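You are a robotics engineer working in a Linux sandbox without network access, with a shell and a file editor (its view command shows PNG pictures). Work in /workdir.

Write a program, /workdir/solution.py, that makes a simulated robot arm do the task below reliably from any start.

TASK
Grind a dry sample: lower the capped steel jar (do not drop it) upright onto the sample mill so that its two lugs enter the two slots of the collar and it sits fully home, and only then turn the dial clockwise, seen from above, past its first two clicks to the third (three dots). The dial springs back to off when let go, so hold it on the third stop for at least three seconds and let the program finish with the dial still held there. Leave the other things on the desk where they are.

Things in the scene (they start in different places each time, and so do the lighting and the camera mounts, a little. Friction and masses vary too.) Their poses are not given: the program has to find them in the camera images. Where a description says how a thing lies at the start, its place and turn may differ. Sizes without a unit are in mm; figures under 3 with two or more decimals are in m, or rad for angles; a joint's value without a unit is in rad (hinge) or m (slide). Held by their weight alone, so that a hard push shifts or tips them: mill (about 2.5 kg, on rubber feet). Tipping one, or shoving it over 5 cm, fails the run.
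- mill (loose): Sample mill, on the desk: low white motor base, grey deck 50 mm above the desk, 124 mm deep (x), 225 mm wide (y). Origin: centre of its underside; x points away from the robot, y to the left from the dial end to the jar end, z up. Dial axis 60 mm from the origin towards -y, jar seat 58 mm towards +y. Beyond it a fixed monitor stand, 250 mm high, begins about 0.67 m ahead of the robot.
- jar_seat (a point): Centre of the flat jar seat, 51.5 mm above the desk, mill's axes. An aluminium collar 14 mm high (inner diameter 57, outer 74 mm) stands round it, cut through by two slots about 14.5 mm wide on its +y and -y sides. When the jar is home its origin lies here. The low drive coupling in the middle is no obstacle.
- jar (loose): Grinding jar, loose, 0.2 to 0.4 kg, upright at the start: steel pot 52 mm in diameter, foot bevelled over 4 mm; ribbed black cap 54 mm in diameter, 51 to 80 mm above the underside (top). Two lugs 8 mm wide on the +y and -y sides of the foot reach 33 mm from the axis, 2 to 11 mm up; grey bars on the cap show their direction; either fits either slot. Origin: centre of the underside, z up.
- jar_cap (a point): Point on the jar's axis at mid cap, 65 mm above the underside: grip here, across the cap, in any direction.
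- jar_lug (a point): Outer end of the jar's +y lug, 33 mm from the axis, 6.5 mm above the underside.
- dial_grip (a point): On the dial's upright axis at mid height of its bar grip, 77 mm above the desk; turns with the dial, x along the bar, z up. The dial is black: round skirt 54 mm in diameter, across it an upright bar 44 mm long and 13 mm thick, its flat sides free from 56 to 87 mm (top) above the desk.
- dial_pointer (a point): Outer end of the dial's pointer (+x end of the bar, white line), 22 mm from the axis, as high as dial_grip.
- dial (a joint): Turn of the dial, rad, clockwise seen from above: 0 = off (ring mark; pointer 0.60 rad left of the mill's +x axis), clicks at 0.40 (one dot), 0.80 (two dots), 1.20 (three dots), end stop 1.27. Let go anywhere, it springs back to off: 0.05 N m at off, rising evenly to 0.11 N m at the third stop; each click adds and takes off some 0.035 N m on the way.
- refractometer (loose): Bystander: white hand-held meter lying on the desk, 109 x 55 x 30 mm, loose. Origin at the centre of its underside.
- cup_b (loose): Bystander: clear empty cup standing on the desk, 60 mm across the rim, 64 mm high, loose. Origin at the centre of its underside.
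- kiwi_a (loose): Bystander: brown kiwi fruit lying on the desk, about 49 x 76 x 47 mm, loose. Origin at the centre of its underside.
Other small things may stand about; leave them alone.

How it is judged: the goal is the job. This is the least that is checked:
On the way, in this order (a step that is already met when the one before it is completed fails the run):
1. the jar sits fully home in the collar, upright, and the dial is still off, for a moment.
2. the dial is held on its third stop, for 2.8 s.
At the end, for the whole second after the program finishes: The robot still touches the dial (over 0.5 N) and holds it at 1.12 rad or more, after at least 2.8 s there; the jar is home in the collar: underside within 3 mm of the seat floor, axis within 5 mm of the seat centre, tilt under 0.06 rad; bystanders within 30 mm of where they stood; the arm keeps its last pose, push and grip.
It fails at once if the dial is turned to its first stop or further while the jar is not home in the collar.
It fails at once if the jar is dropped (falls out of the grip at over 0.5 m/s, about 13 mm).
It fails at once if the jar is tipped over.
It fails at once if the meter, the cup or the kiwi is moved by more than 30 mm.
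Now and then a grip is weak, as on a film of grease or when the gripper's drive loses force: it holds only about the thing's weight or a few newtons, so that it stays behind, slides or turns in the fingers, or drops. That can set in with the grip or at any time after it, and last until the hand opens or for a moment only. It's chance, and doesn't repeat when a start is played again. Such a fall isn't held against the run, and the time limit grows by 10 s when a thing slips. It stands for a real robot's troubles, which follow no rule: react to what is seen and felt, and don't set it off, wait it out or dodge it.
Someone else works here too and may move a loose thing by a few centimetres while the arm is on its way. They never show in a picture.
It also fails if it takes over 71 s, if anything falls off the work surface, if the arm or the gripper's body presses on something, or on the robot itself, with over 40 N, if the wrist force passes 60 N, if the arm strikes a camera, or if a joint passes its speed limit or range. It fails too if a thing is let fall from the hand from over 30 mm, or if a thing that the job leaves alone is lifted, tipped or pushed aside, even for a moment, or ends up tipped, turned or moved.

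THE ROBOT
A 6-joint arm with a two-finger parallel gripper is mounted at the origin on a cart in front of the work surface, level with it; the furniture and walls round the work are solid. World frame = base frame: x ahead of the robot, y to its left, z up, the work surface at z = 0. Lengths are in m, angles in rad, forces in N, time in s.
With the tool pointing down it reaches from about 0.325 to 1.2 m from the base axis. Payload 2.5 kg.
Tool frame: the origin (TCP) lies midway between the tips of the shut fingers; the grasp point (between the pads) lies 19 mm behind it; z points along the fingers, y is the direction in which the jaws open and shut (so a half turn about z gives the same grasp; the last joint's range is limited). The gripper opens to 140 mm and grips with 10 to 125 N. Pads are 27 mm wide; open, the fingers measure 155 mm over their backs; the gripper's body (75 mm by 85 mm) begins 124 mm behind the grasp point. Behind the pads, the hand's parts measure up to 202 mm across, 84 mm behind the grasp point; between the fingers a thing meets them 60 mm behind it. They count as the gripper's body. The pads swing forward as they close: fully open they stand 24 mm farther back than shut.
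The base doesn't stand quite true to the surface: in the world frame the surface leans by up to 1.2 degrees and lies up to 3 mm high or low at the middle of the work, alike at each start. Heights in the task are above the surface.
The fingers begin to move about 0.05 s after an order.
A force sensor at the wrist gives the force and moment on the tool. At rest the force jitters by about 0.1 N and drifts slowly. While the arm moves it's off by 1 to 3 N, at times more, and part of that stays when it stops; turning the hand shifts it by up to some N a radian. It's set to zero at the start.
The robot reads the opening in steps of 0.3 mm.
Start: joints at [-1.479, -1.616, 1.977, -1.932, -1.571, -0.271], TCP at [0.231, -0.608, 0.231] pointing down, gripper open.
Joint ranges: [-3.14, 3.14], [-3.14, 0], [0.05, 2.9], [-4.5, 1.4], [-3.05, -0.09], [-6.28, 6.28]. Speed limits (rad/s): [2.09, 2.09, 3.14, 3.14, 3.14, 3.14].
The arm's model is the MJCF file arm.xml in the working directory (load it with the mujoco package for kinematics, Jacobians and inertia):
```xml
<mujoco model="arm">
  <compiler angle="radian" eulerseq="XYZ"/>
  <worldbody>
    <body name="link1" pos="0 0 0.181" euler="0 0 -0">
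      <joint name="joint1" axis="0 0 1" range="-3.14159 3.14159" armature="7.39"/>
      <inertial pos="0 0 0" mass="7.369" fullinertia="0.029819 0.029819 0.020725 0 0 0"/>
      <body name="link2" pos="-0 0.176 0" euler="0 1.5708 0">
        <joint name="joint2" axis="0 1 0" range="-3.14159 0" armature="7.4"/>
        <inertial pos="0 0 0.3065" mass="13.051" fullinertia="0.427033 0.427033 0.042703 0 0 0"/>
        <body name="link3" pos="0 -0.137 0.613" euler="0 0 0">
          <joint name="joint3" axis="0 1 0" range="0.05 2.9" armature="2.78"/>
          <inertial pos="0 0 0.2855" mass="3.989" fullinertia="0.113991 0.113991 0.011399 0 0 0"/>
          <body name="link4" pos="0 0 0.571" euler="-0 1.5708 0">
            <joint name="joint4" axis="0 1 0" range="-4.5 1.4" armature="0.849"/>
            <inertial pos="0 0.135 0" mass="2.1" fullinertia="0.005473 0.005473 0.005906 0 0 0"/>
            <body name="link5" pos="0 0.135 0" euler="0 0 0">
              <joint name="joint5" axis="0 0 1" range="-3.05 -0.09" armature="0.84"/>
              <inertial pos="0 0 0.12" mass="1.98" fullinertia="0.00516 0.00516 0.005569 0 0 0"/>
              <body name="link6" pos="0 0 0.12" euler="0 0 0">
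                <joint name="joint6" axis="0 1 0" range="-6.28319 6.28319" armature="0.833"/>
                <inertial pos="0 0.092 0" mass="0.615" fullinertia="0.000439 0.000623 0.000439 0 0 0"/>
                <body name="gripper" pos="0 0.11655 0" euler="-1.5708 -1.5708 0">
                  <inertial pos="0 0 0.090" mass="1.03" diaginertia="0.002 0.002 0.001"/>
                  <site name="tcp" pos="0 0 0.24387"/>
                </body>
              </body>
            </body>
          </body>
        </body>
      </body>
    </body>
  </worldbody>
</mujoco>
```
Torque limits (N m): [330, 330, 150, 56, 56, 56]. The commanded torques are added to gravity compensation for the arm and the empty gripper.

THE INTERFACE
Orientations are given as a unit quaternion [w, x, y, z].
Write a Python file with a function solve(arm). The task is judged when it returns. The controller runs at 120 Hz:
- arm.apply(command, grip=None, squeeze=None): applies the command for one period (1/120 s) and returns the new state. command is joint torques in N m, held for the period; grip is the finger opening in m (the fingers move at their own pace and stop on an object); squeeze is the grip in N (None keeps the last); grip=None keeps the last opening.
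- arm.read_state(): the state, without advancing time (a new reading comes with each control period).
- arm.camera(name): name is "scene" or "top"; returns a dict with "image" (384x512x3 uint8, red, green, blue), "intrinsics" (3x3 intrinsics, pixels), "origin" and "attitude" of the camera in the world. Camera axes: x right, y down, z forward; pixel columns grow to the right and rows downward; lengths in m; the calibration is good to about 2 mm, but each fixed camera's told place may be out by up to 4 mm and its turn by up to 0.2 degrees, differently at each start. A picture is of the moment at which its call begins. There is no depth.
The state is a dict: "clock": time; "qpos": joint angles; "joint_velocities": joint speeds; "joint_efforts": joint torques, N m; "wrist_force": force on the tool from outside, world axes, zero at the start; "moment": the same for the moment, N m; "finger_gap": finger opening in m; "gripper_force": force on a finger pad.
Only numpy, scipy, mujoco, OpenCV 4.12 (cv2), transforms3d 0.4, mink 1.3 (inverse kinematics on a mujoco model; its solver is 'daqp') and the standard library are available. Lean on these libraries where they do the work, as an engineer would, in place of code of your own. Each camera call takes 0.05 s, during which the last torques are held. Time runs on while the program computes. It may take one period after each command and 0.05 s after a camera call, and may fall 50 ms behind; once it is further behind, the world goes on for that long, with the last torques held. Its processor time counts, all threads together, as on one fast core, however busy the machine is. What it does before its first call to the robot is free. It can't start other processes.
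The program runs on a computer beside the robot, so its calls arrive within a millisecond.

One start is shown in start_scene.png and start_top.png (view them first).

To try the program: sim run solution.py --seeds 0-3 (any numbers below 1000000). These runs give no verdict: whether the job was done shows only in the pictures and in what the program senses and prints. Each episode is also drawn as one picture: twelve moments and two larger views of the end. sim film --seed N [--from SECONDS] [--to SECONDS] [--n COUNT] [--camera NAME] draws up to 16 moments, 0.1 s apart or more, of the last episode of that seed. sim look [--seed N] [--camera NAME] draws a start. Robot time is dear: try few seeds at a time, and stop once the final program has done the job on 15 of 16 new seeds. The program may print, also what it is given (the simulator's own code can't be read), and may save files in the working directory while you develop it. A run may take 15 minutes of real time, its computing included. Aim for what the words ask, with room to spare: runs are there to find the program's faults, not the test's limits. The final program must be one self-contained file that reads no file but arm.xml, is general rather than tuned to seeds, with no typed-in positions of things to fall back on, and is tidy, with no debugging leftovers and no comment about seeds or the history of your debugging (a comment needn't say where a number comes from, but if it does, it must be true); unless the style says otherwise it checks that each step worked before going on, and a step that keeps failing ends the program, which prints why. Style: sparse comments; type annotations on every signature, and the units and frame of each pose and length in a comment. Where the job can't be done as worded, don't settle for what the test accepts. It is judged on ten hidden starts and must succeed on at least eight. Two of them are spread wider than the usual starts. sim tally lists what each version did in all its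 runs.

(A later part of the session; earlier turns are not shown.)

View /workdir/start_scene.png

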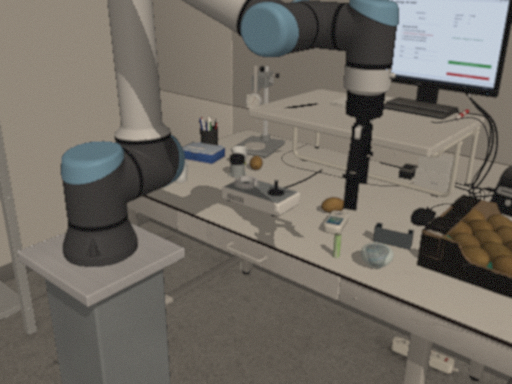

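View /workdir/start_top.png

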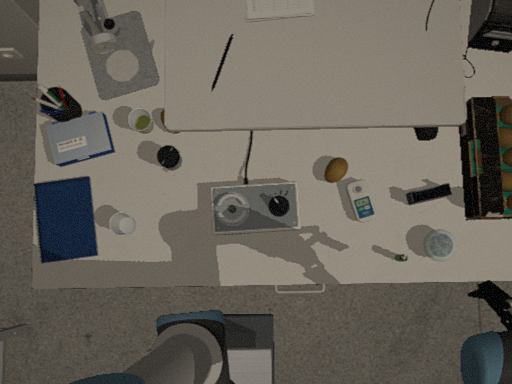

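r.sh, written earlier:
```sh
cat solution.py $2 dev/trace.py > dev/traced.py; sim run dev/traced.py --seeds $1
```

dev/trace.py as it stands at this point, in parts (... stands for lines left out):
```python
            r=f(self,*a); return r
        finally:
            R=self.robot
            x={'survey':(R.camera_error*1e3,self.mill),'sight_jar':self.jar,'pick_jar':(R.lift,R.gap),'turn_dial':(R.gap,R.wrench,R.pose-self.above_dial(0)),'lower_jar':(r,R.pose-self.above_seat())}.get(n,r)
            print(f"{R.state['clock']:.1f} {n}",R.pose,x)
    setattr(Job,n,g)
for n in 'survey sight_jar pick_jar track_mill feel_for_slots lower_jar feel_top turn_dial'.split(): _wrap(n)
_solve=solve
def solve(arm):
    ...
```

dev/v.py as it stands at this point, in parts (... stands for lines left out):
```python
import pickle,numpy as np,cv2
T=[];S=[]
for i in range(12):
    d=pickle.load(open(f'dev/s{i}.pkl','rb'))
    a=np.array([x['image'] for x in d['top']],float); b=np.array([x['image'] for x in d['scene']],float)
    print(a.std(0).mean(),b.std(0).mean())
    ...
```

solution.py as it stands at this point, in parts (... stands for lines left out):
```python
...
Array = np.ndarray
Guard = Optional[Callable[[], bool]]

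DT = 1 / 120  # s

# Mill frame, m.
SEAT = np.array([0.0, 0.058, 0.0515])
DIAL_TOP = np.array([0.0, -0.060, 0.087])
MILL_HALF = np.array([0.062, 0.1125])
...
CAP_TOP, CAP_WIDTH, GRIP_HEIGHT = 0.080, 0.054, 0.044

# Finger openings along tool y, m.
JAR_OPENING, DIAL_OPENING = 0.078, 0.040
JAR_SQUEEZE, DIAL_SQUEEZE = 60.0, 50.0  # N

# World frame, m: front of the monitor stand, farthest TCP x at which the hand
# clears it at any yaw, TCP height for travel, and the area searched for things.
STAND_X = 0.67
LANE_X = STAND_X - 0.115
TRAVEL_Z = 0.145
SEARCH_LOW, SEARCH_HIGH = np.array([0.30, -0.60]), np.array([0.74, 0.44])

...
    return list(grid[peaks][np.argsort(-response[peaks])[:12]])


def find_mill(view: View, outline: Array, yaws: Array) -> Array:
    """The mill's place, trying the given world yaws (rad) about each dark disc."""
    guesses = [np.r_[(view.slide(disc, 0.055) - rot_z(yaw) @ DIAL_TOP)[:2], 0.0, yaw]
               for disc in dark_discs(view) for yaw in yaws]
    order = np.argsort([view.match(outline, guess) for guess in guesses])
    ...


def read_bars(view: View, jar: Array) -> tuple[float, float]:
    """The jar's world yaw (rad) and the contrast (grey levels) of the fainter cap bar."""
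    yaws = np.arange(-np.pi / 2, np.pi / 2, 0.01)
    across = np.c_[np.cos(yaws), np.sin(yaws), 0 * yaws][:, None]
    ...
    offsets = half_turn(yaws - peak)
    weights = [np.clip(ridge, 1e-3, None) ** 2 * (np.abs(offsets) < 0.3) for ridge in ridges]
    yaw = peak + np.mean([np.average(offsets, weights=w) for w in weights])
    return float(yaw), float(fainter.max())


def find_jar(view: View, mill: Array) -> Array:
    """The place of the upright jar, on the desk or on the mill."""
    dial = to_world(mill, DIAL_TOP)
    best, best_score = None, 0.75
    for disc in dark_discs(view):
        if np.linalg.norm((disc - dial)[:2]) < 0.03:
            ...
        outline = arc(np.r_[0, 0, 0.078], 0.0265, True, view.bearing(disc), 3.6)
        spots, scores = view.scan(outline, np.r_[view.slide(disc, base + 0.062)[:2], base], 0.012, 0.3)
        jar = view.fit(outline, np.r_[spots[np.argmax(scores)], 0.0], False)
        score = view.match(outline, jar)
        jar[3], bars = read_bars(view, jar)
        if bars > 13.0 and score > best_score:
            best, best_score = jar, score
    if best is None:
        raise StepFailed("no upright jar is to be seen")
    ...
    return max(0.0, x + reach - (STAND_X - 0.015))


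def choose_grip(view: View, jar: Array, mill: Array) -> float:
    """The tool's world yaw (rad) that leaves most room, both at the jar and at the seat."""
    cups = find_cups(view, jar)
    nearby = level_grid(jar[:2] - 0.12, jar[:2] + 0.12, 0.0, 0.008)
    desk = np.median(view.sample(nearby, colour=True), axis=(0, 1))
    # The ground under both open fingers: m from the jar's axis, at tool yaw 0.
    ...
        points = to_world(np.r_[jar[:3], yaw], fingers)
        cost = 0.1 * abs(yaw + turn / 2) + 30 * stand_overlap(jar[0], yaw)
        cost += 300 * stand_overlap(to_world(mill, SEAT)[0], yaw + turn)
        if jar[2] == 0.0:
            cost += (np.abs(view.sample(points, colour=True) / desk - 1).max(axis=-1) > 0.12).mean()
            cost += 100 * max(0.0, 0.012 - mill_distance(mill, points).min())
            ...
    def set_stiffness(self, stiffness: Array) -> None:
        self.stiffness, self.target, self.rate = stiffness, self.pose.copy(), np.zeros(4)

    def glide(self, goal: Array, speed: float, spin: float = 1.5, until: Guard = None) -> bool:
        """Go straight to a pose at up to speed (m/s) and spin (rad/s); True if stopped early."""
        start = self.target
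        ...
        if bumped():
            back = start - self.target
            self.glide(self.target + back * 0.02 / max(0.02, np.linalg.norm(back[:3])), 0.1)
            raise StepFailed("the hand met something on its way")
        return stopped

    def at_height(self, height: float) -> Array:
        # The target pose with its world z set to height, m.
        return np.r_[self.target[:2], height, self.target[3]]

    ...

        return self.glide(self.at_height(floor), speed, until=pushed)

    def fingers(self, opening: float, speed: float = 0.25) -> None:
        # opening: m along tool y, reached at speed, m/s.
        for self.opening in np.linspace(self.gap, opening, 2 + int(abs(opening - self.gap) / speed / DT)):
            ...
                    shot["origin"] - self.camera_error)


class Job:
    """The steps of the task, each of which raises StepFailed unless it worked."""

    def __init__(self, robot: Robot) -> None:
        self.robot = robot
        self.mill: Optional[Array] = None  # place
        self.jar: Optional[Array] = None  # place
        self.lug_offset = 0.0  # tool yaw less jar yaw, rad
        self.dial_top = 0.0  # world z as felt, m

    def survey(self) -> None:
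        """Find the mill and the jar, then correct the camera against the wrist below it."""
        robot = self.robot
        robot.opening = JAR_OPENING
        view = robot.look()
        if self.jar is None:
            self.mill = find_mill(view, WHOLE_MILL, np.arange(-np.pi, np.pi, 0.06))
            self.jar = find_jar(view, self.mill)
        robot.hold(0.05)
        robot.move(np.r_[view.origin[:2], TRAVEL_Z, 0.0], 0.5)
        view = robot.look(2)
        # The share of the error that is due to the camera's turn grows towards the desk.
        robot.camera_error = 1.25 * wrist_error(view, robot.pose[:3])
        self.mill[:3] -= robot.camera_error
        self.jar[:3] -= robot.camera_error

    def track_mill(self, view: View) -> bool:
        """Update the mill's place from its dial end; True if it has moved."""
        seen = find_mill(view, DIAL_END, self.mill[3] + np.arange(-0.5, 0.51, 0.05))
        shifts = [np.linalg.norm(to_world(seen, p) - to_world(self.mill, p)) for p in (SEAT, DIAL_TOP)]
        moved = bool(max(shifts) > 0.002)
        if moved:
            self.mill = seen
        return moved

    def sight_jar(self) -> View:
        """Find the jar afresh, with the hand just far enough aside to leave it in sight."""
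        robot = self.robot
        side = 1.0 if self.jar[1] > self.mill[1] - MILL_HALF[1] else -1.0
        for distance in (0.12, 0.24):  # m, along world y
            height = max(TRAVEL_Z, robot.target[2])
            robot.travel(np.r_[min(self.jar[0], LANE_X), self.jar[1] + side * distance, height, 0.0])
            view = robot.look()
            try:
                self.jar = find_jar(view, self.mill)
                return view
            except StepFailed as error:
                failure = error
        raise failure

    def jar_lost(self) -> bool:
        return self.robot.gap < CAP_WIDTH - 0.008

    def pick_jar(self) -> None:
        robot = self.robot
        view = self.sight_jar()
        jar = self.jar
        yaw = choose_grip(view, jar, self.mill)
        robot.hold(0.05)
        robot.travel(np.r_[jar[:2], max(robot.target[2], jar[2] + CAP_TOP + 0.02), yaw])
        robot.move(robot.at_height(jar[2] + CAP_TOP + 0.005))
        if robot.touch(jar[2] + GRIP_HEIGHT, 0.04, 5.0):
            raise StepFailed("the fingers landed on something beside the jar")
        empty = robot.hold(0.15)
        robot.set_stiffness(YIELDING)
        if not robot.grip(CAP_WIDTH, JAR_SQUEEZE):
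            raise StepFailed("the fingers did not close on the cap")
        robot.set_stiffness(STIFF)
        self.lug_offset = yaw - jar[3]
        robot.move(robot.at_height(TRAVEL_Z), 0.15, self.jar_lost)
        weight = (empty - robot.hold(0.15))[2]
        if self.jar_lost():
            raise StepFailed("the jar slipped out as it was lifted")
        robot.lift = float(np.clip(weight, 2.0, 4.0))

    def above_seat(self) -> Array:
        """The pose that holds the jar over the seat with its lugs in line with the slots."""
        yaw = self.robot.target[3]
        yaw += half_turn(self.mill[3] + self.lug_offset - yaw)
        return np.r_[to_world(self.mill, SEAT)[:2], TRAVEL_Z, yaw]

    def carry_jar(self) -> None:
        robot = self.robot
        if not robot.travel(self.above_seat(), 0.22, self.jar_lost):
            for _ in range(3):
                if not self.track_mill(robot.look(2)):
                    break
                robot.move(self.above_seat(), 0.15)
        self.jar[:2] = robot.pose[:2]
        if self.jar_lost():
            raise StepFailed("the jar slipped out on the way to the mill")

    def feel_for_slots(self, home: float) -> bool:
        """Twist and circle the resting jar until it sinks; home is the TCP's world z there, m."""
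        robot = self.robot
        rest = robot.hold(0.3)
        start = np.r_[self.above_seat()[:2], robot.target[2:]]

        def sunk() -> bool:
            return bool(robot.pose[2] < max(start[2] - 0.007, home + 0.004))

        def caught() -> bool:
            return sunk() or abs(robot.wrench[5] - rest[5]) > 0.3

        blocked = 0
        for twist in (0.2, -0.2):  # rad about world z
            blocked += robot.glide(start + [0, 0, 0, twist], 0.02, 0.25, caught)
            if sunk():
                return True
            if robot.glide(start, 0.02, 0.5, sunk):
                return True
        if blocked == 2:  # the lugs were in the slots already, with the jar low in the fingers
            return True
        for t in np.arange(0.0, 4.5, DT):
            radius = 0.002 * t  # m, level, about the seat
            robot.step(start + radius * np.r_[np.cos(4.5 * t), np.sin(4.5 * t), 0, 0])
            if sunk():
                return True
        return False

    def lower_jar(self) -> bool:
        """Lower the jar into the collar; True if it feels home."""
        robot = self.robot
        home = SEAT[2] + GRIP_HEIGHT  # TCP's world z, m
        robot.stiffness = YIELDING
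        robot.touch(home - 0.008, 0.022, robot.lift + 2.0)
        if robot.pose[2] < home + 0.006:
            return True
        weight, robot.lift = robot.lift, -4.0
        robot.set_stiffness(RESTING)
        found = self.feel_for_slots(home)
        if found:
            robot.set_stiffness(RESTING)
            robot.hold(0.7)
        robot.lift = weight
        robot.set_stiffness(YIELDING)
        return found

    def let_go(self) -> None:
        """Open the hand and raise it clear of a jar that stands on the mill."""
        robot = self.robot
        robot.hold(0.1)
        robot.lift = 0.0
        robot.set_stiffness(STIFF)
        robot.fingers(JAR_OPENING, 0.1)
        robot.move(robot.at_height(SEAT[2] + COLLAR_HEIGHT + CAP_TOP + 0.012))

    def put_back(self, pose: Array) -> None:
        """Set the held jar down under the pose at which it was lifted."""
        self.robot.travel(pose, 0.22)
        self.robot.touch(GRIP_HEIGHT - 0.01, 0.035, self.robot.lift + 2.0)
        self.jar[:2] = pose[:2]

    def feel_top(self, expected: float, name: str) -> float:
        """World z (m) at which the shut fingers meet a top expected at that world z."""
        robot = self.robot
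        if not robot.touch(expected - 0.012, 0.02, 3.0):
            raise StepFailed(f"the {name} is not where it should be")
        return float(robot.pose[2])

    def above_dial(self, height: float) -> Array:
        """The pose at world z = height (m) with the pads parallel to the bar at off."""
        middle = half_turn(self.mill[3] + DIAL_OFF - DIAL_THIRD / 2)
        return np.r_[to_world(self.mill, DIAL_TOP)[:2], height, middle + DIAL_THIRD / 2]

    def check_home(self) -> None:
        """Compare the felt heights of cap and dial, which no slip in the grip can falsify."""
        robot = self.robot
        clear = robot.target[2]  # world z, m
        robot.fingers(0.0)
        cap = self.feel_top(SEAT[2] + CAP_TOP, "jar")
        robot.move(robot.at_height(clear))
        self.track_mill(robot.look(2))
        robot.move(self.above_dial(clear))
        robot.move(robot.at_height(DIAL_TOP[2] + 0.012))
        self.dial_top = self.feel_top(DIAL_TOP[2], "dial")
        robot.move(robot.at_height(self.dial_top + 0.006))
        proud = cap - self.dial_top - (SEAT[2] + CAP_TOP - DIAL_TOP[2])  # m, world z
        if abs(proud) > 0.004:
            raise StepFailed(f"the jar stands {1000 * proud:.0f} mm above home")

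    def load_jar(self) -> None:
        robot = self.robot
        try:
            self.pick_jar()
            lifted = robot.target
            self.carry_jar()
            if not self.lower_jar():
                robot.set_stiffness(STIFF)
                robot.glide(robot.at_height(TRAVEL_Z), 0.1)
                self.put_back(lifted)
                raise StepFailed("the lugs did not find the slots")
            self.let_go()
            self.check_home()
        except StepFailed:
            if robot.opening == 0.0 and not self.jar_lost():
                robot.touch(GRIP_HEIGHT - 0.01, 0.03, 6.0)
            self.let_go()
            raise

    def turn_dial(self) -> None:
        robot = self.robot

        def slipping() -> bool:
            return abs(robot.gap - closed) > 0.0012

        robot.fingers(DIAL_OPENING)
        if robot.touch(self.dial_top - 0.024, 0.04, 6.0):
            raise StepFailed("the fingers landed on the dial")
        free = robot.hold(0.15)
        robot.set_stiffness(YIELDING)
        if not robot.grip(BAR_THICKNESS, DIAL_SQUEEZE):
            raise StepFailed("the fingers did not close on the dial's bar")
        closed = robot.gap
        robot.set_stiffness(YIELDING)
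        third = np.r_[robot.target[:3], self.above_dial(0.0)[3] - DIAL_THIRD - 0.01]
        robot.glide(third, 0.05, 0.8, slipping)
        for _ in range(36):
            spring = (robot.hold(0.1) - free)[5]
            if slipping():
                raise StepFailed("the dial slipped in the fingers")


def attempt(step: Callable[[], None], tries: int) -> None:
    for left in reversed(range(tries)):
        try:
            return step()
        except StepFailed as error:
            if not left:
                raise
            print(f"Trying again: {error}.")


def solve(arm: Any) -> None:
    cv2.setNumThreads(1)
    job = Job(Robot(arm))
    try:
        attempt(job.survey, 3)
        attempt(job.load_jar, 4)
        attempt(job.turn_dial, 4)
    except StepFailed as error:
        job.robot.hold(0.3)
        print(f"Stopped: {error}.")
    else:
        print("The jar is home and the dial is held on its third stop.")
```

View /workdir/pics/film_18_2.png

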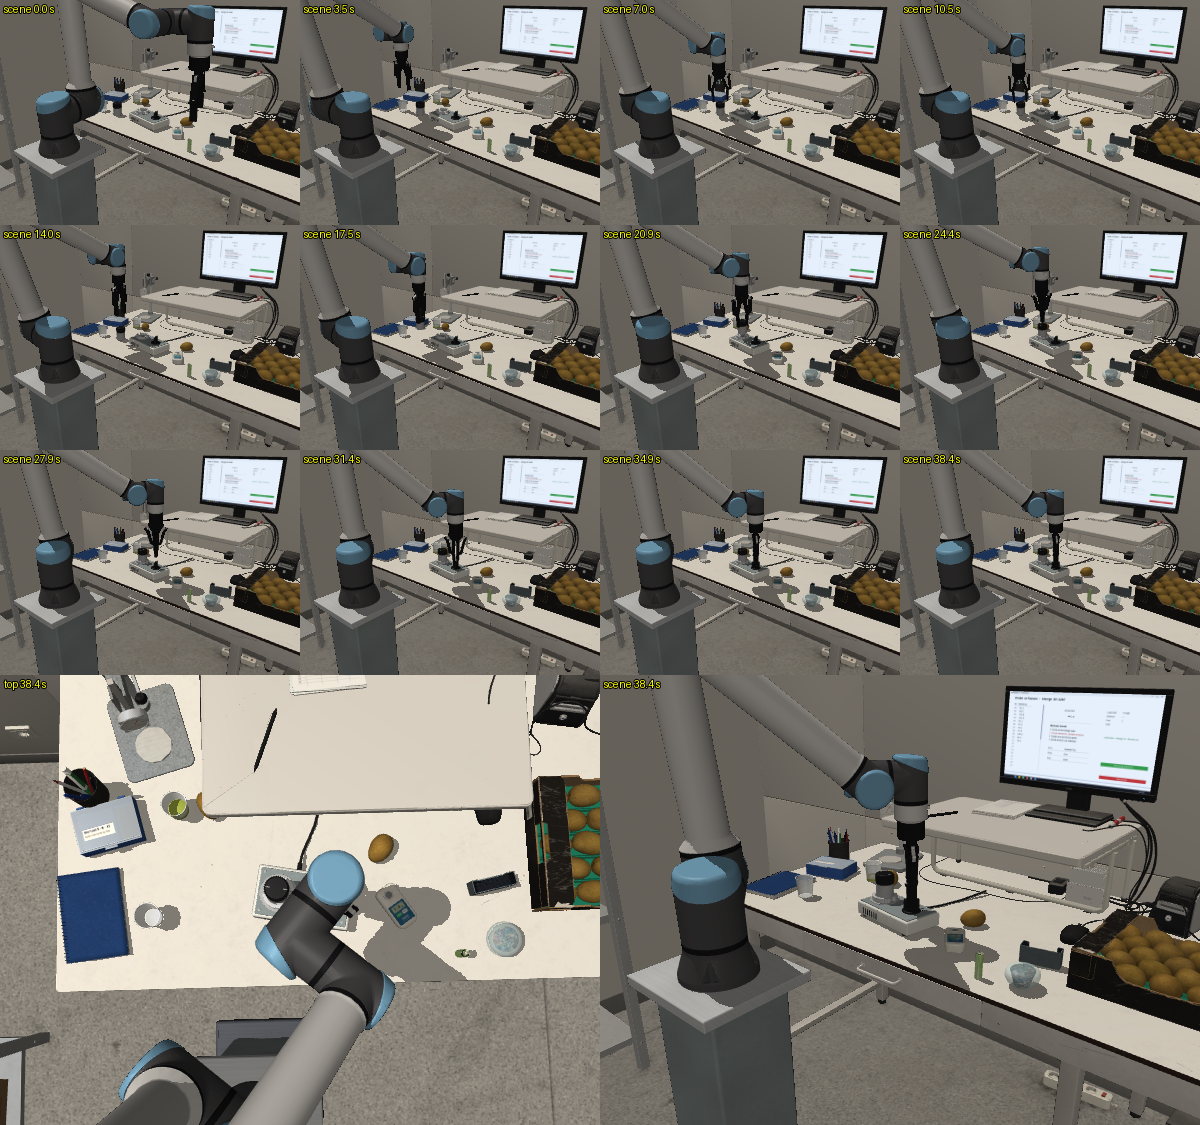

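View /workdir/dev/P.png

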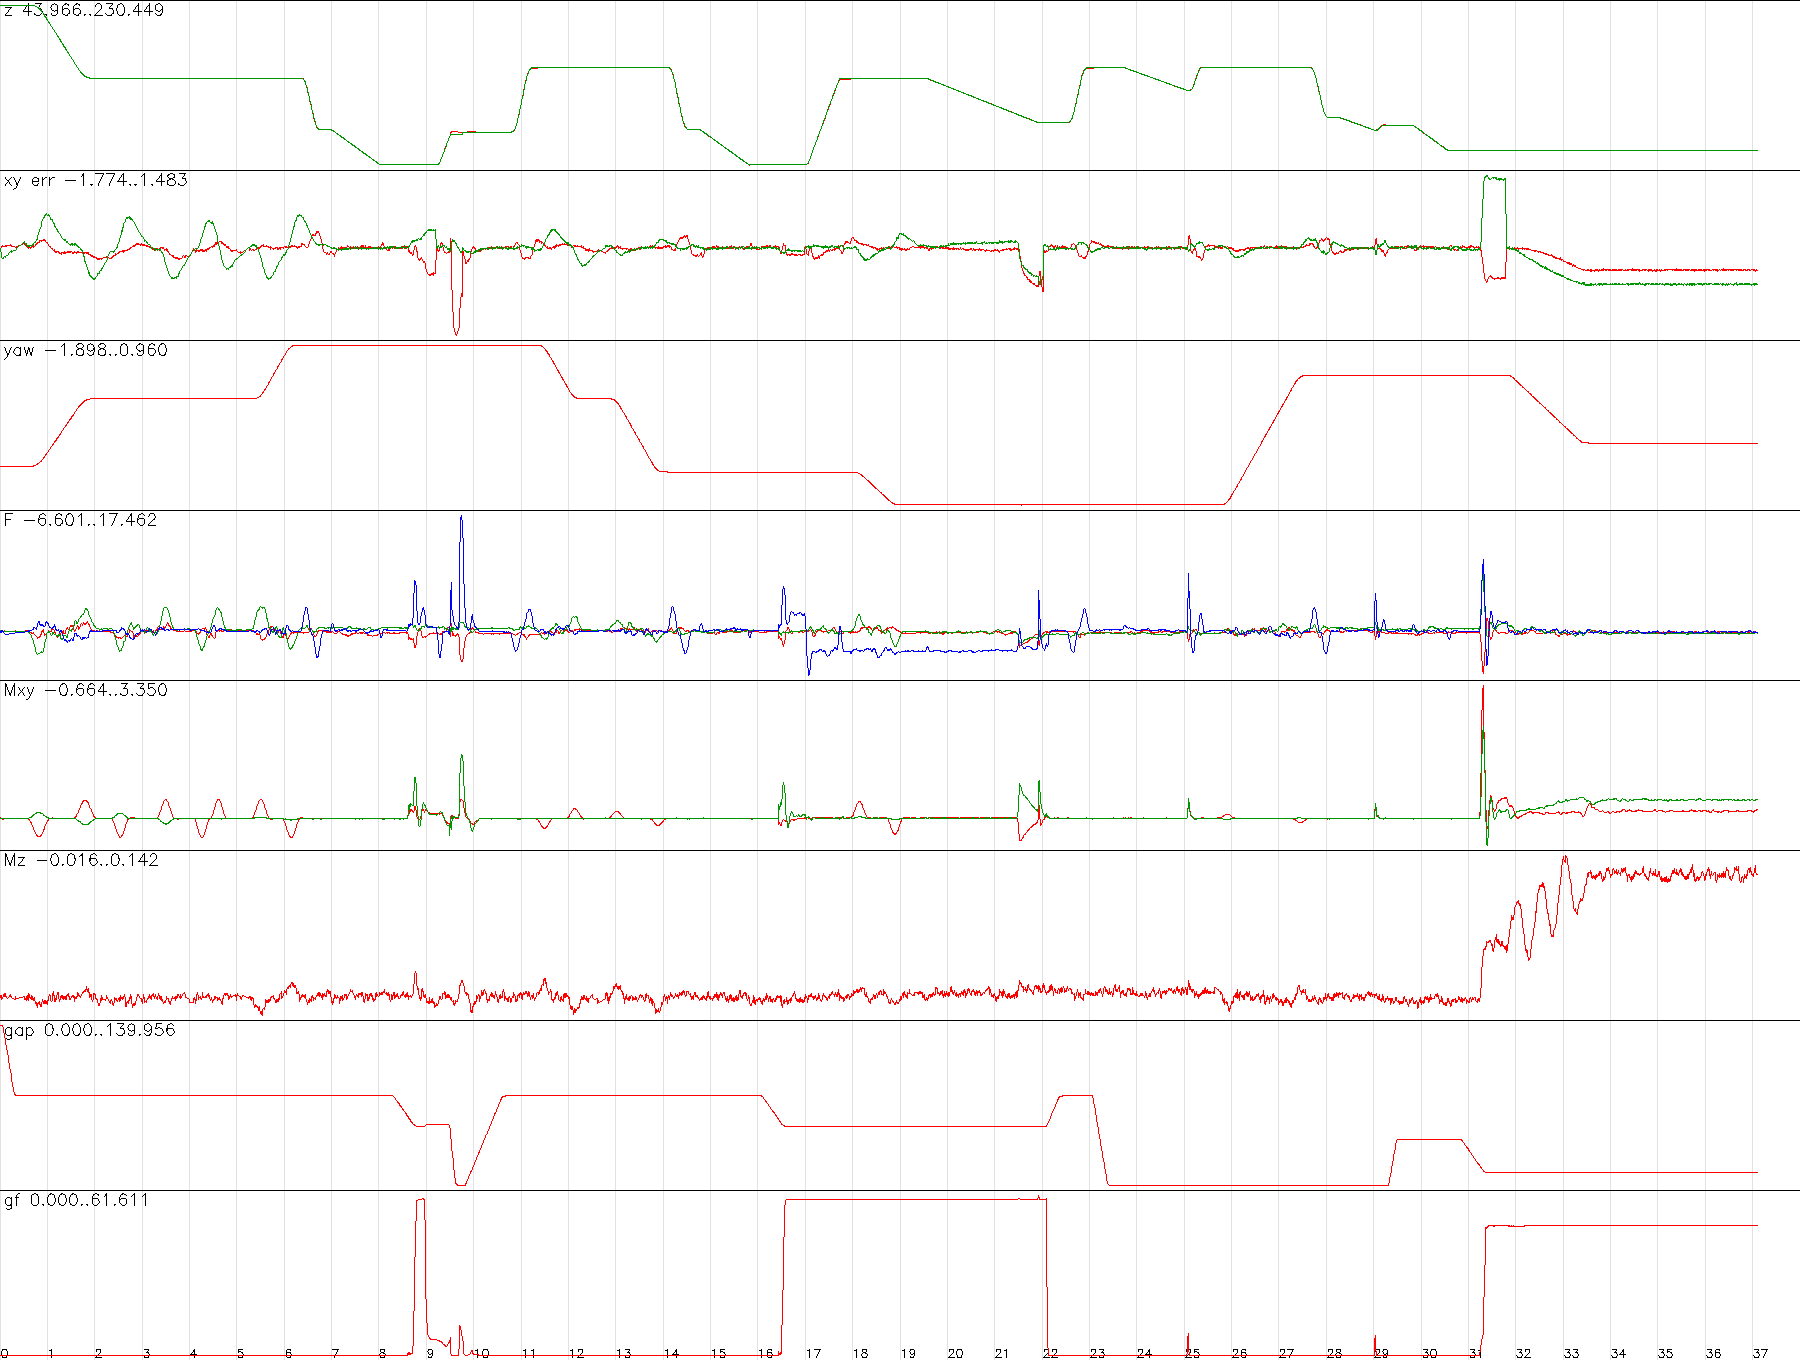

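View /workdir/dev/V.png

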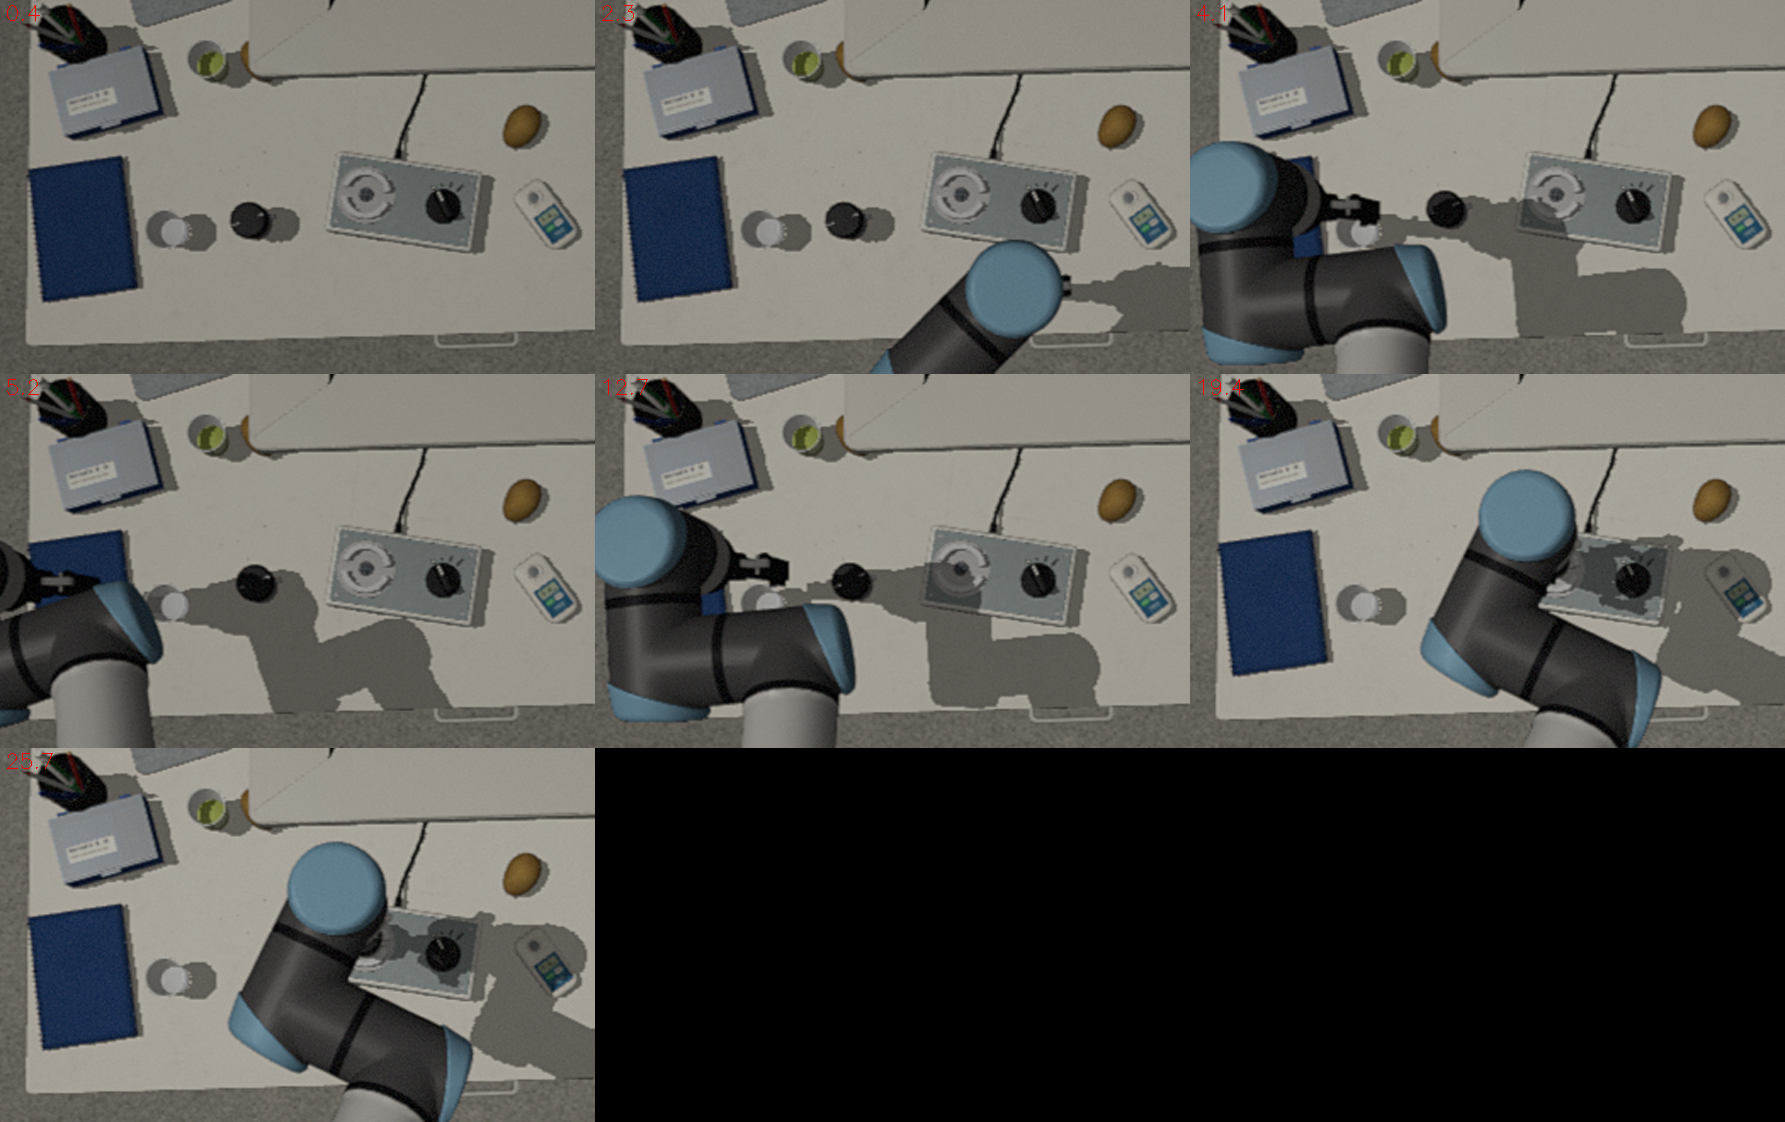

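```bash
cd /workdir; python - <<'E'
s=open('solution.py').read()
def rep(a,b):
    global s
    assert s.count(a)==1,a
    s=s.replace(a,b)
rep('''# clears it at any yaw, TCP height for travel, and the area searched for things.''','''# clears it at any yaw, TCP heights for carrying the jar and for passing over a jar
# on the mill, and the area searched for things.''')
rep("TRAVEL_Z = 0.145","CARRY_Z, CLEAR_Z = 0.145, 0.160")
rep("0.078, 0.040","0.078, 0.036")
rep('''yaws: Array) -> Array:
    """The mill's place, trying the given world yaws (rad) about each dark disc."""
    guesses = [np.r_[(view.slide(disc, 0.055) - rot_z(yaw) @ DIAL_TOP)[:2], 0.0, yaw]''','''yaws: Array, height: float) -> Array:
    """The mill's place at world z = height (m), trying world yaws (rad) about each dark disc."""
    guesses = [np.r_[(view.slide(disc, 0.055) - rot_z(yaw) @ DIAL_TOP)[:2], height, yaw]''')
rep("the contrast (grey levels) of","the relative contrast of")
rep("float(fainter.max())","float(fainter.max() / (np.median(flanks) + 20.0))")
rep("None, 0.75","None, 0.15")
rep('''        score = view.match(outline, jar)
        jar[3], bars = read_bars(view, jar)
        if bars > 13.0 and score > best_score:
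            best, best_score = jar, score''','''        jar[3], bars = read_bars(view, jar)
        if view.match(outline, jar) > 0.85 and bars > best_bars:
            best, best_bars = jar, bars''')
rep("best, best_score = None","best, best_bars = None")
rep("jar: Array, mill: Array) -> float:","jar: Array, mill: Array, cups: Array) -> float:")
rep("    cups = find_cups(view, jar)\n","")
rep("if jar[2] == 0.0:","if jar[2] < SEAT[2] / 2:")
rep("spin: float = 1.5","spin: float = 1.3")
rep('''            raise StepFailed("the hand met something on its way")
''','''            raise StepFailed("the hand met something on its way")
        if stopped:
            for rate in np.linspace(self.rate, 0, 15):
                self.step(self.target + rate * DT)
''')
a=s.index("    def fingers("); b=s.index("    def look(")
s=s[:a]+'''    def feel_top(self, expected: float, name: str) -> float:
        """World z (m) at which the shut fingers meet a top expected near that world z."""
        self.fingers(0.0)
        self.move(self.at_height(expected + 0.015))
        if not self.touch(expected - 0.017, 0.02, 3.0):
            raise StepFailed(f"the {name} is not where it was seen")
        top = float(self.pose[2])
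        self.glide(self.at_height(top + 0.005), 0.1)
        return top

    def fingers(self, opening: float, speed: float = 0.25) -> None:
        # opening: m along tool y, reached at speed, m/s.
        for gap in np.linspace(self.gap, opening, 2 + int(abs(opening - self.gap) / speed / DT)):
            self.opening = float(gap)
            self.step(self.target)
        self.hold(0.1)

    def firm(self) -> bool:
        return self.state["gripper_force"] > 0.5 * self.squeeze

    def grip(self, width: float, squeeze: float) -> bool:
        """Close gently on a thing of this width (m, along tool y); True if it is held firmly."""
        self.squeeze = squeeze
        self.set_stiffness(YIELDING)
        self.fingers(width - 0.006, 0.04)
        self.opening = 0.0
        self.hold(0.15)
        return -0.006 < self.gap - width < 0.001 and self.firm()

'''+s[b:]
a=s.index("class Job:"); b=s.index("def attempt(")
s=s[:a]+'''class Job:
    """The steps of the task, each of which raises StepFailed unless it worked."""

    def __init__(self, robot: Robot) -> None:
        self.robot = robot
        self.mill: Optional[Array] = None  # place
        self.jar: Optional[Array] = None  # place
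        self.cups = np.zeros((0, 3))  # m, world frame
        self.lug_offset = 0.0  # tool yaw less jar yaw, rad
        self.jar_proud = False

    def survey(self) -> None:
        robot = self.robot
        view = robot.look()
        self.mill = find_mill(view, WHOLE_MILL, np.arange(-np.pi, np.pi, 0.06), 0.0)
        robot.hold(0.05)
        self.jar = find_jar(view, self.mill)
        robot.opening = 0.0
        robot.move(np.r_[view.origin[:2], CARRY_Z, 0.0], 0.5)

    def correct_camera(self) -> None:
        """Measure the top camera's offset against the wrist, which stands right below it."""
        robot = self.robot
        # The share of the offset that is due to the camera's turn grows towards the desk.
        robot.camera_error = 1.25 * wrist_error(robot.look(2), robot.pose[:3])
        self.mill[:3] -= robot.camera_error
        self.jar[:3] -= robot.camera_error

    def track_mill(self, view: View) -> bool:
        """Update the mill's place from its dial end; True if it is seen to have moved."""
        try:
            seen = find_mill(view, DIAL_END, self.mill[3] + np.arange(-0.5, 0.51, 0.05), self.mill[2])
        except StepFailed:
            return False
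        shift = np.linalg.norm(to_world(seen, SEAT) - to_world(self.mill, SEAT))  # m, world frame
        if shift < 0.002 or view.match(DIAL_END, seen) < view.match(DIAL_END, self.mill) + 0.05:
            return False
        self.mill = seen
        return True

    def above_dial(self, height: float) -> Array:
        """The pose at world z = height (m) with the pads parallel to the bar at off."""
        middle = half_turn(self.mill[3] + DIAL_OFF - DIAL_THIRD / 2)
        return np.r_[to_world(self.mill, DIAL_TOP)[:2], height, middle + DIAL_THIRD / 2]

    def above_seat(self) -> Array:
        """The pose that holds the jar over the seat with its lugs in line with the slots."""
        yaw = self.robot.target[3]
        yaw += half_turn(self.mill[3] + self.lug_offset - yaw)
        return np.r_[to_world(self.mill, SEAT)[:2], CARRY_Z, yaw]

    def sight_mill(self) -> None:
        """Look at the dial end of the mill with the empty hand over the seat."""
        robot = self.robot
        robot.move(robot.at_height(CLEAR_Z))
        robot.move(np.r_[to_world(self.mill, SEAT)[:2], robot.target[2:]])
        self.track_mill(robot.look(2))

    def gauge_mill(self) -> None:
        """Feel the mill's height, since the desk is not level in the world frame."""
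        robot = self.robot
        try:
            robot.travel(self.above_dial(DIAL_TOP[2] + 0.03))
            self.mill[2] = robot.feel_top(DIAL_TOP[2], "dial") - DIAL_TOP[2]
        except StepFailed:
            self.sight_mill()
            raise
        robot.move(robot.at_height(CARRY_Z))

    def sight_jar(self) -> View:
        """Find the jar afresh, with the hand just far enough aside to leave it in sight."""
        robot = self.robot
        side = 1.0 if self.jar[1] > self.mill[1] - MILL_HALF[1] else -1.0
        for distance in (0.11, 0.22, -0.25):  # m, along world y
            robot.travel(np.r_[min(self.jar[0], LANE_X), self.jar[1] + side * distance, robot.target[2:]])
            view = robot.look()
            self.track_mill(view)
            try:
                self.jar = find_jar(view, self.mill)
                return view
            except StepFailed as error:
                failure = error
        raise failure

    def jar_looks_home(self) -> bool:
        offset = np.linalg.norm(self.jar[:2] - to_world(self.mill, SEAT)[:2])  # m, world frame
        return bool(offset < 0.005 and abs(half_turn(self.jar[3] - self.mill[3])) < 0.15)

    def jar_lost(self) -> bool:
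        return self.robot.gap < CAP_WIDTH - 0.008

    def grip_failing(self) -> bool:
        return self.jar_lost() or not self.robot.firm()

    def pick_jar(self, view: View) -> None:
        robot, jar = self.robot, self.jar
        self.cups = find_cups(view, jar)
        yaw = choose_grip(view, jar, self.mill, self.cups)
        self.lug_offset, self.jar_proud = yaw - jar[3], False
        robot.opening = 0.0
        robot.hold(0.05)
        robot.travel(np.r_[jar[:2], robot.target[2], yaw])
        top = robot.feel_top(jar[2] + CAP_TOP, "jar")  # world z, m
        jar[:3] = view.slide(jar[:3] + [0, 0, CAP_TOP], top) - [0, 0, CAP_TOP]
        robot.move(np.r_[jar[:2], robot.target[2:]])
        robot.fingers(JAR_OPENING)
        if robot.touch(jar[2] + GRIP_HEIGHT, 0.04, 5.0):
            raise StepFailed("the fingers did not pass the cap")
        empty = robot.hold(0.15)
        if not robot.grip(CAP_WIDTH, JAR_SQUEEZE):
            raise StepFailed("the fingers got no firm grip on the cap")
        robot.set_stiffness(STIFF)
        if robot.move(robot.at_height(CARRY_Z), 0.15, self.grip_failing):
            raise StepFailed("the grip failed as the jar was lifted")
        robot.lift = float(np.clip((empty - robot.hold(0.15))[2], 2.0, 4.0))

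    def carry_jar(self) -> None:
        robot = self.robot

        def must_set_down() -> bool:
            stop = robot.pose[:3] + 0.07 * robot.rate[:3]  # m, world frame
            free = (mill_distance(self.mill, stop) > 0.036
                    and (np.linalg.norm(self.cups[:, :2] - stop[:2], axis=1) > 0.085).all())
            return bool(self.jar_lost() or (free and not robot.firm()))

        stopped = robot.travel(self.above_seat(), 0.22, must_set_down)
        self.jar[:2] = robot.pose[:2]
        if stopped:
            raise StepFailed("the grip failed on the way to the mill")
        for _ in range(3):
            if self.grip_failing() or not self.track_mill(robot.look(2)):
                break
            robot.move(self.above_seat(), 0.15)

    def feel_for_slots(self, home: float) -> bool:
        """Twist and circle the resting jar until it sinks; home is the TCP's world z there, m."""
        robot = self.robot
        start = np.r_[self.above_seat()[:2], robot.target[2:]]  # pose
        rest = robot.hold(0.3)

        def sunk() -> bool:
            return bool(robot.pose[2] < max(start[2] - 0.007, home + 0.006))

        def caught() -> bool:
            return sunk() or abs(robot.wrench[5] - rest[5]) > 0.3

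        blocked = 0
        for twist in (0.2, -0.2):  # rad about world z
            blocked += robot.glide(start + [0, 0, 0, twist], 0.02, 0.25, caught)
            if sunk() or robot.glide(start, 0.02, 0.3, sunk):
                return True
        if blocked == 2:  # the lugs were in the slots already, with the jar low in the fingers
            return True
        for t in np.arange(0.0, 4.5, DT):
            radius = 0.002 * t  # m, world xy, about the seat
            robot.step(start + radius * np.r_[np.cos(4.5 * t), np.sin(4.5 * t), 0, 0])
            if sunk():
                return True
        return False

    def lower_jar(self) -> bool:
        """Lower the jar into the collar; True if it feels home."""
        robot = self.robot
        home = self.mill[2] + SEAT[2] + GRIP_HEIGHT  # TCP's world z, m
        robot.stiffness = YIELDING
        robot.touch(home - 0.007, 0.022, robot.lift + 2.0)
        if self.jar_lost():
            raise StepFailed("the jar slipped out over the collar")
        if robot.pose[2] < home + 0.0045:
            return True
        weight, robot.lift = robot.lift, -4.0
        robot.set_stiffness(RESTING)
        found = self.feel_for_slots(home)
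        if found:
            robot.set_stiffness(RESTING)
            robot.hold(0.7)
        robot.lift = weight
        robot.set_stiffness(YIELDING)
        return found

    def let_go(self) -> None:
        """Set down whatever is still held, open the hand and raise it."""
        robot = self.robot
        robot.hold(0.1)
        robot.lift = 0.0
        robot.set_stiffness(STIFF)
        robot.fingers(JAR_OPENING, 0.1)
        robot.move(robot.at_height(CLEAR_Z))

    def place_jar(self, view: View) -> None:
        robot = self.robot
        try:
            self.pick_jar(view)
            lifted = robot.target  # pose
            self.carry_jar()
            if not self.lower_jar():
                robot.glide(robot.at_height(CARRY_Z), 0.1)
                robot.set_stiffness(STIFF)
                robot.travel(lifted, 0.22)
                self.jar[:2] = lifted[:2]
                raise StepFailed("the lugs did not find the slots")
        except StepFailed:
            if robot.opening == 0.0 and not self.jar_lost():
                self.set_down()
            raise
        finally:
            self.let_go()

    def set_down(self) -> None:
        """Lower the held jar onto whatever is below it, unless it has not left its place."""
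        robot = self.robot
        if robot.pose[2] > self.jar[2] + GRIP_HEIGHT + 0.002:
            below = SEAT[2] if mill_distance(self.mill, robot.pose[:3]) < 0 else 0.0  # world z, m
            robot.touch(below + GRIP_HEIGHT - 0.008, 0.04, 5.0)

    def check_home(self) -> None:
        """Feel the height of the released jar, which no slip in the grip can falsify."""
        robot = self.robot
        expected = self.mill[2] + SEAT[2] + CAP_TOP  # world z, m
        excess = robot.feel_top(expected + 0.005, "jar") - expected
        self.jar_proud = abs(excess) > 0.0045
        if self.jar_proud:
            raise StepFailed(f"the jar stands {1000 * excess:.0f} mm above home")

    def load_jar(self) -> None:
        robot = self.robot
        try:
            view = self.sight_jar()
            if self.jar_looks_home() and not self.jar_proud:
                robot.travel(np.r_[self.jar[:2], CLEAR_Z, 0.0])
            else:
                self.place_jar(view)
            self.check_home()
        finally:
            robot.move(robot.at_height(CLEAR_Z))

    def hold_dial(self) -> None:
        """Grip the bar between the open fingers, turn it to the third stop and keep it there."""
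        robot = self.robot
        free = robot.hold(0.15)
        if not robot.grip(BAR_THICKNESS, DIAL_SQUEEZE):
            raise StepFailed("the fingers got no firm grip on the dial")
        closed = robot.gap  # m, along tool y

        def slipping() -> bool:
            return abs(robot.gap - closed) > 0.0012 or not robot.firm()

        robot.set_stiffness(YIELDING)
        third = np.r_[robot.target[:3], self.above_dial(0.0)[3] - DIAL_THIRD - 0.01]  # pose
        if robot.glide(third, 0.05, 0.8, slipping):
            raise StepFailed("the grip failed as the dial was turned")
        for _ in range(round(HOLD_TIME / 0.05)):
            spring = (robot.hold(0.05) - free)[5]  # N m about world z
            if slipping() or spring < 0.04:
                raise StepFailed("the dial did not stay on its third stop")

    def run_mill(self) -> None:
        robot = self.robot
        self.sight_mill()
        top = self.mill[2] + DIAL_TOP[2]  # world z, m
        robot.opening = DIAL_OPENING
        robot.move(self.above_dial(CLEAR_Z))
        robot.move(robot.at_height(top + 0.005))
        if robot.touch(top - 0.024, 0.04, 5.0):
            robot.glide(robot.at_height(top + 0.005), 0.1)
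            raise StepFailed("the fingers landed on the dial")
        try:
            self.hold_dial()
        except StepFailed:
            robot.glide(np.r_[robot.target[:3], self.above_dial(0.0)[3]], 0.05, 1.0)
            robot.fingers(DIAL_OPENING, 0.1)
            robot.set_stiffness(STIFF)
            raise


'''+s[b:]
rep('"""Set down whatever is still held, open the hand and raise it."""','"""Open the hand and raise it."""')
rep('''        attempt(job.survey, 3)
        attempt(job.load_jar, 4)
        attempt(job.turn_dial, 4)
''','''        for step in (job.survey, job.correct_camera, job.gauge_mill, job.load_jar, job.run_mill):
            attempt(step, TRIES)
''')
rep("DT = 1 / 120  # s\n","DT = 1 / 120  # s\nHOLD_TIME = 3.6  # s on the third stop\nTRIES = 4\n")
open('solution.py','w').write(s)
t=open('dev/trace.py').read()
t=t.replace("'survey':(","'gauge_mill':(").replace("'turn_dial'","'hold_dial'").replace("survey sight_jar pick_jar track_mill feel_for_slots lower_jar feel_top turn_dial","gauge_mill sight_jar pick_jar feel_for_slots lower_jar set_down check_home hold_dial").replace("(r,R.pose-self.above_seat())}","(r,(R.pose[:3]-to_world(self.mill,SEAT)-[0,0,GRIP_HEIGHT])*1e3),'check_home':1e3*(R.pose[2]-.005-self.mill[2]-.1315)}")
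t+='''
_tm=Job.track_mill
def _t(self,v):
    r=_tm(self,v)
    if r: print('MILL MOVED',self.robot.state['clock'],self.mill)
    return r
Job.track_mill=_t
'''
open('dev/trace.py','w').write(t)
E
cat > dev/t2.py <<'E'
import sys,pickle,glob; sys.path.insert(0,'.')
from solution import *
import solution
np.set_printoptions(precision=4,suppress=True,linewidth=200)
rb=solution.read_bars; om=View.match; last=[None]; C=[]
def m(s,o,p):
    x=om(s,o,p)
    if last[0] is not None and x>.7: C.append((round(x,2),round(last[0],2)))
    last[0]=None; return x
def r(v,j): x=rb(v,j); last[0]=x[1]; return x
View.match=m; solution.read_bars=r
def V(cs): c=cs[0]; return (0,np.mean([x['image'] for x in cs],0),c['intrinsics']@quat2mat(c['attitude']).T,c['origin'])
sets=[(f,pickle.load(open(f,'rb'))[1]) for f in sorted(glob.glob('dev/log_*'))]+[(i,[V(pickle.load(open(f'dev/s{i}.pkl','rb'))['top'][:3])]) for i in range(3,12)]
for f,vs in sets:
    for k,(t,im,P,o) in enumerate(vs):
        v=View(im.astype(np.float32),P,o)
        if k==0: M=find_mill(v,WHOLE_MILL,np.arange(-3.14,3.14,.06),0); o0=o
        C.clear()
        try: J=find_jar(v,M)
        except StepFailed: J=None
        print(f,round(t,1),round(v.match(DIAL_END,M+np.r_[o-o0,0]),2),J,C)
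E
python dev/t2.py; sh dev/r.sh 3-8
```

```text
dev/log_38470.pkl 0.4 1.0 [0.4947 0.1013 0.     0.335 ] [(1.0, 0.98), (0.74, 0.02), (1.0, 0.01)]
dev/log_38470.pkl 2.3 0.78 [0.4947 0.1014 0.     0.3356] [(1.0, 0.97), (0.8, -0.0), (0.76, 0.07)]
dev/log_38470.pkl 4.1 1.0 [0.5104 0.0895 0.     0.3465] [(1.0, 0.15)]
dev/log_38470.pkl 5.2 1.0 [0.5101 0.0896 0.     0.3609] [(1.0, 0.74), (0.71, 0.01), (0.72, -0.0)]
dev/log_38470.pkl 12.7 1.0 [0.5128 0.0888 0.     0.4068] [(1.0, 1.22), (0.76, -0.02)]
dev/log_38470.pkl 19.4 0.88 None [(0.82, -0.01), (0.85, 0.02)]
dev/log_38470.pkl 25.7 1.0 None [(0.74, -0.01)]
dev/log_39775.pkl 0.4 1.0 None [(0.76, 0.01), (0.78, -0.0), (0.75, 0.02), (1.0, 0.0)]
dev/log_39775.pkl 2.4 0.94 None [(1.0, 0.03), (0.76, 0.0)]
dev/log_39775.pkl 4.2 1.0 None [(0.82, 0.01), (1.0, 0.04)]
dev/log_39775.pkl 11.2 1.0 None [(0.76, 0.01), (0.7, -0.0), (0.99, 0.02)]
dev/log_39775.pkl 17.5 1.0 None [(0.72, -0.02), (0.75, -0.02), (0.76, 0.0), (1.0, 0.02)]
dev/log_39997.pkl 0.4 1.0 None [(0.71, 0.01), (0.72, 0.01), (0.75, -0.0)]
dev/log_39997.pkl 2.4 0.95 None [(0.71, 0.04), (0.7, 0.01)]
dev/log_39997.pkl 4.3 1.0 None [(0.8, 0.06)]
dev/log_39997.pkl 11.8 1.0 None [(0.74, 0.1), (0.75, 0.02)]
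dev/log_39997.pkl 17.6 1.0 None [(0.84, -0.03), (0.88, 0.01), (1.0, 0.01)]
3 0 1.0 None [(0.74, 0.01), (0.72, 0.85), (0.98, 0.03)]
4 0 1.0 None [(0.89, -0.01), (0.83, 1.35), (0.72, 0.01)]
5 0 1.0 None [(0.85, 0.01)]
6 0 1.0 [0.5331 0.2235 0.     0.3343] [(1.0, 0.78), (0.72, 0.04)]
7 0 1.0 None [(0.78, 0.02), (0.91, 0.04)]
8 0 1.0 None [(0.74, -0.01), (0.74, 0.95)]
9 0 1.0 [0.5156 0.1247 0.     0.575 ] [(1.0, 1.04), (0.95, 0.03)]
10 0 1.0 None [(0.8, 0.02)]
11 0 1.0 [0.4443 0.1615 0.     1.0937] [(0.74, -0.06), (0.91, 1.14), (1.0, 0.02)]
seed 3: ran (3.76 s, 0.36 s of it while the program computed)
  peaks (forces smoothed over 0.04 s; joint_speed as a share of its limit): {'wrist_N': 0.46, 'joint_speed': 0.0}
  printed:
    Trying again: no upright jar is to be seen.
    Trying again: no upright jar is to be seen.
    Trying again: no upright jar is to be seen.
    Stopped: no upright jar is to be seen.
    dev/log_40015.pkl
seed 4: ran (3.78 s, 0.38 s of it while the program computed)
  peaks (forces smoothed over 0.04 s; joint_speed as a share of its limit): {'wrist_N': 0.48, 'joint_speed': 0.0}
  printed:
    Trying again: no upright jar is to be seen.
    Trying again: no upright jar is to be seen.
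    Trying again: no upright jar is to be seen.
    Stopped: no upright jar is to be seen.
    dev/log_40173.pkl
seed 5: ran (3.77 s, 0.37 s of it while the program computed)
  peaks (forces smoothed over 0.04 s; joint_speed as a share of its limit): {'wrist_N': 0.44, 'joint_speed': 0.0}
  printed:
    Trying again: no upright jar is to be seen.
    Trying again: no upright jar is to be seen.
    Trying again: no upright jar is to be seen.
    Stopped: no upright jar is to be seen.
    dev/log_37576.pkl
seed 6: ran (34.06 s, 0.23 s of it while the program computed)
  peaks (forces smoothed over 0.04 s; joint_speed as a share of its limit): {'wrist_N': 8.66, 'joint_speed': 0.51}
  printed:
    5.8 gauge_mill [ 0.5841 -0.2508  0.1444  0.542 ] (array([-1.8737,  0.0861,  0.    ]), array([ 0.5876, -0.1909, -0.0044, -0.058 ]))
    8.3 sight_jar [0.5349 0.3331 0.145  0.542 ] [0.5351 0.2232 0.     0.3345]
    14.7 pick_jar [0.5347 0.2221 0.1443 0.1745] (2.4299871170208367, 0.051011999999999995)
    19.9 lower_jar [ 0.5911 -0.133   0.0936 -0.2179] (True, array([ 0.1694, -0.0183,  2.4708]))
    22.8 check_home [ 0.5908 -0.1327  0.1341 -0.218 ] 1.9591687021480453
    32.8 hold_dial [ 0.5829 -0.2505  0.059  -0.6677] (0.010790999999999999, array([-1.0427, -0.3655,  0.2361,  0.1945,  0.5592,  0.1232]), array([-0.0012,  0.0002,  0.059 , -1.2097]))
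    The jar is home and the dial is held on its third stop.
    dev/log_38441.pkl
seed 7: ran (3.67 s, 0.27 s of it while the program computed)
  peaks (forces smoothed over 0.04 s; joint_speed as a share of its limit): {'wrist_N': 0.46, 'joint_speed': 0.0}
  printed:
    Trying again: no upright jar is to be seen.
    Trying again: no upright jar is to be seen.
    Trying again: no upright jar is to be seen.
    Stopped: no upright jar is to be seen.
    dev/log_40177.pkl
seed 8: ran (3.78 s, 0.38 s of it while the program computed)
  peaks (forces smoothed over 0.04 s; joint_speed as a share of its limit): {'wrist_N': 0.44, 'joint_speed': 0.0}
  printed:
    Trying again: no upright jar is to be seen.
    Trying again: no upright jar is to be seen.
    Trying again: no upright jar is to be seen.
    Stopped: no upright jar is to be seen.
    dev/log_37459.pkl
seed 3 drawn, picture: /workdir/pics/film_24_3.png
seed 4 drawn, picture: /workdir/pics/film_24_4.png
seed 5 drawn, picture: /workdir/pics/film_24_5.png
seed 6 drawn, picture: /workdir/pics/film_24_6.png
seed 7 drawn, picture: /workdir/pics/film_24_7.png
seed 8 drawn, picture: /workdir/pics/film_24_8.png
6 run
```

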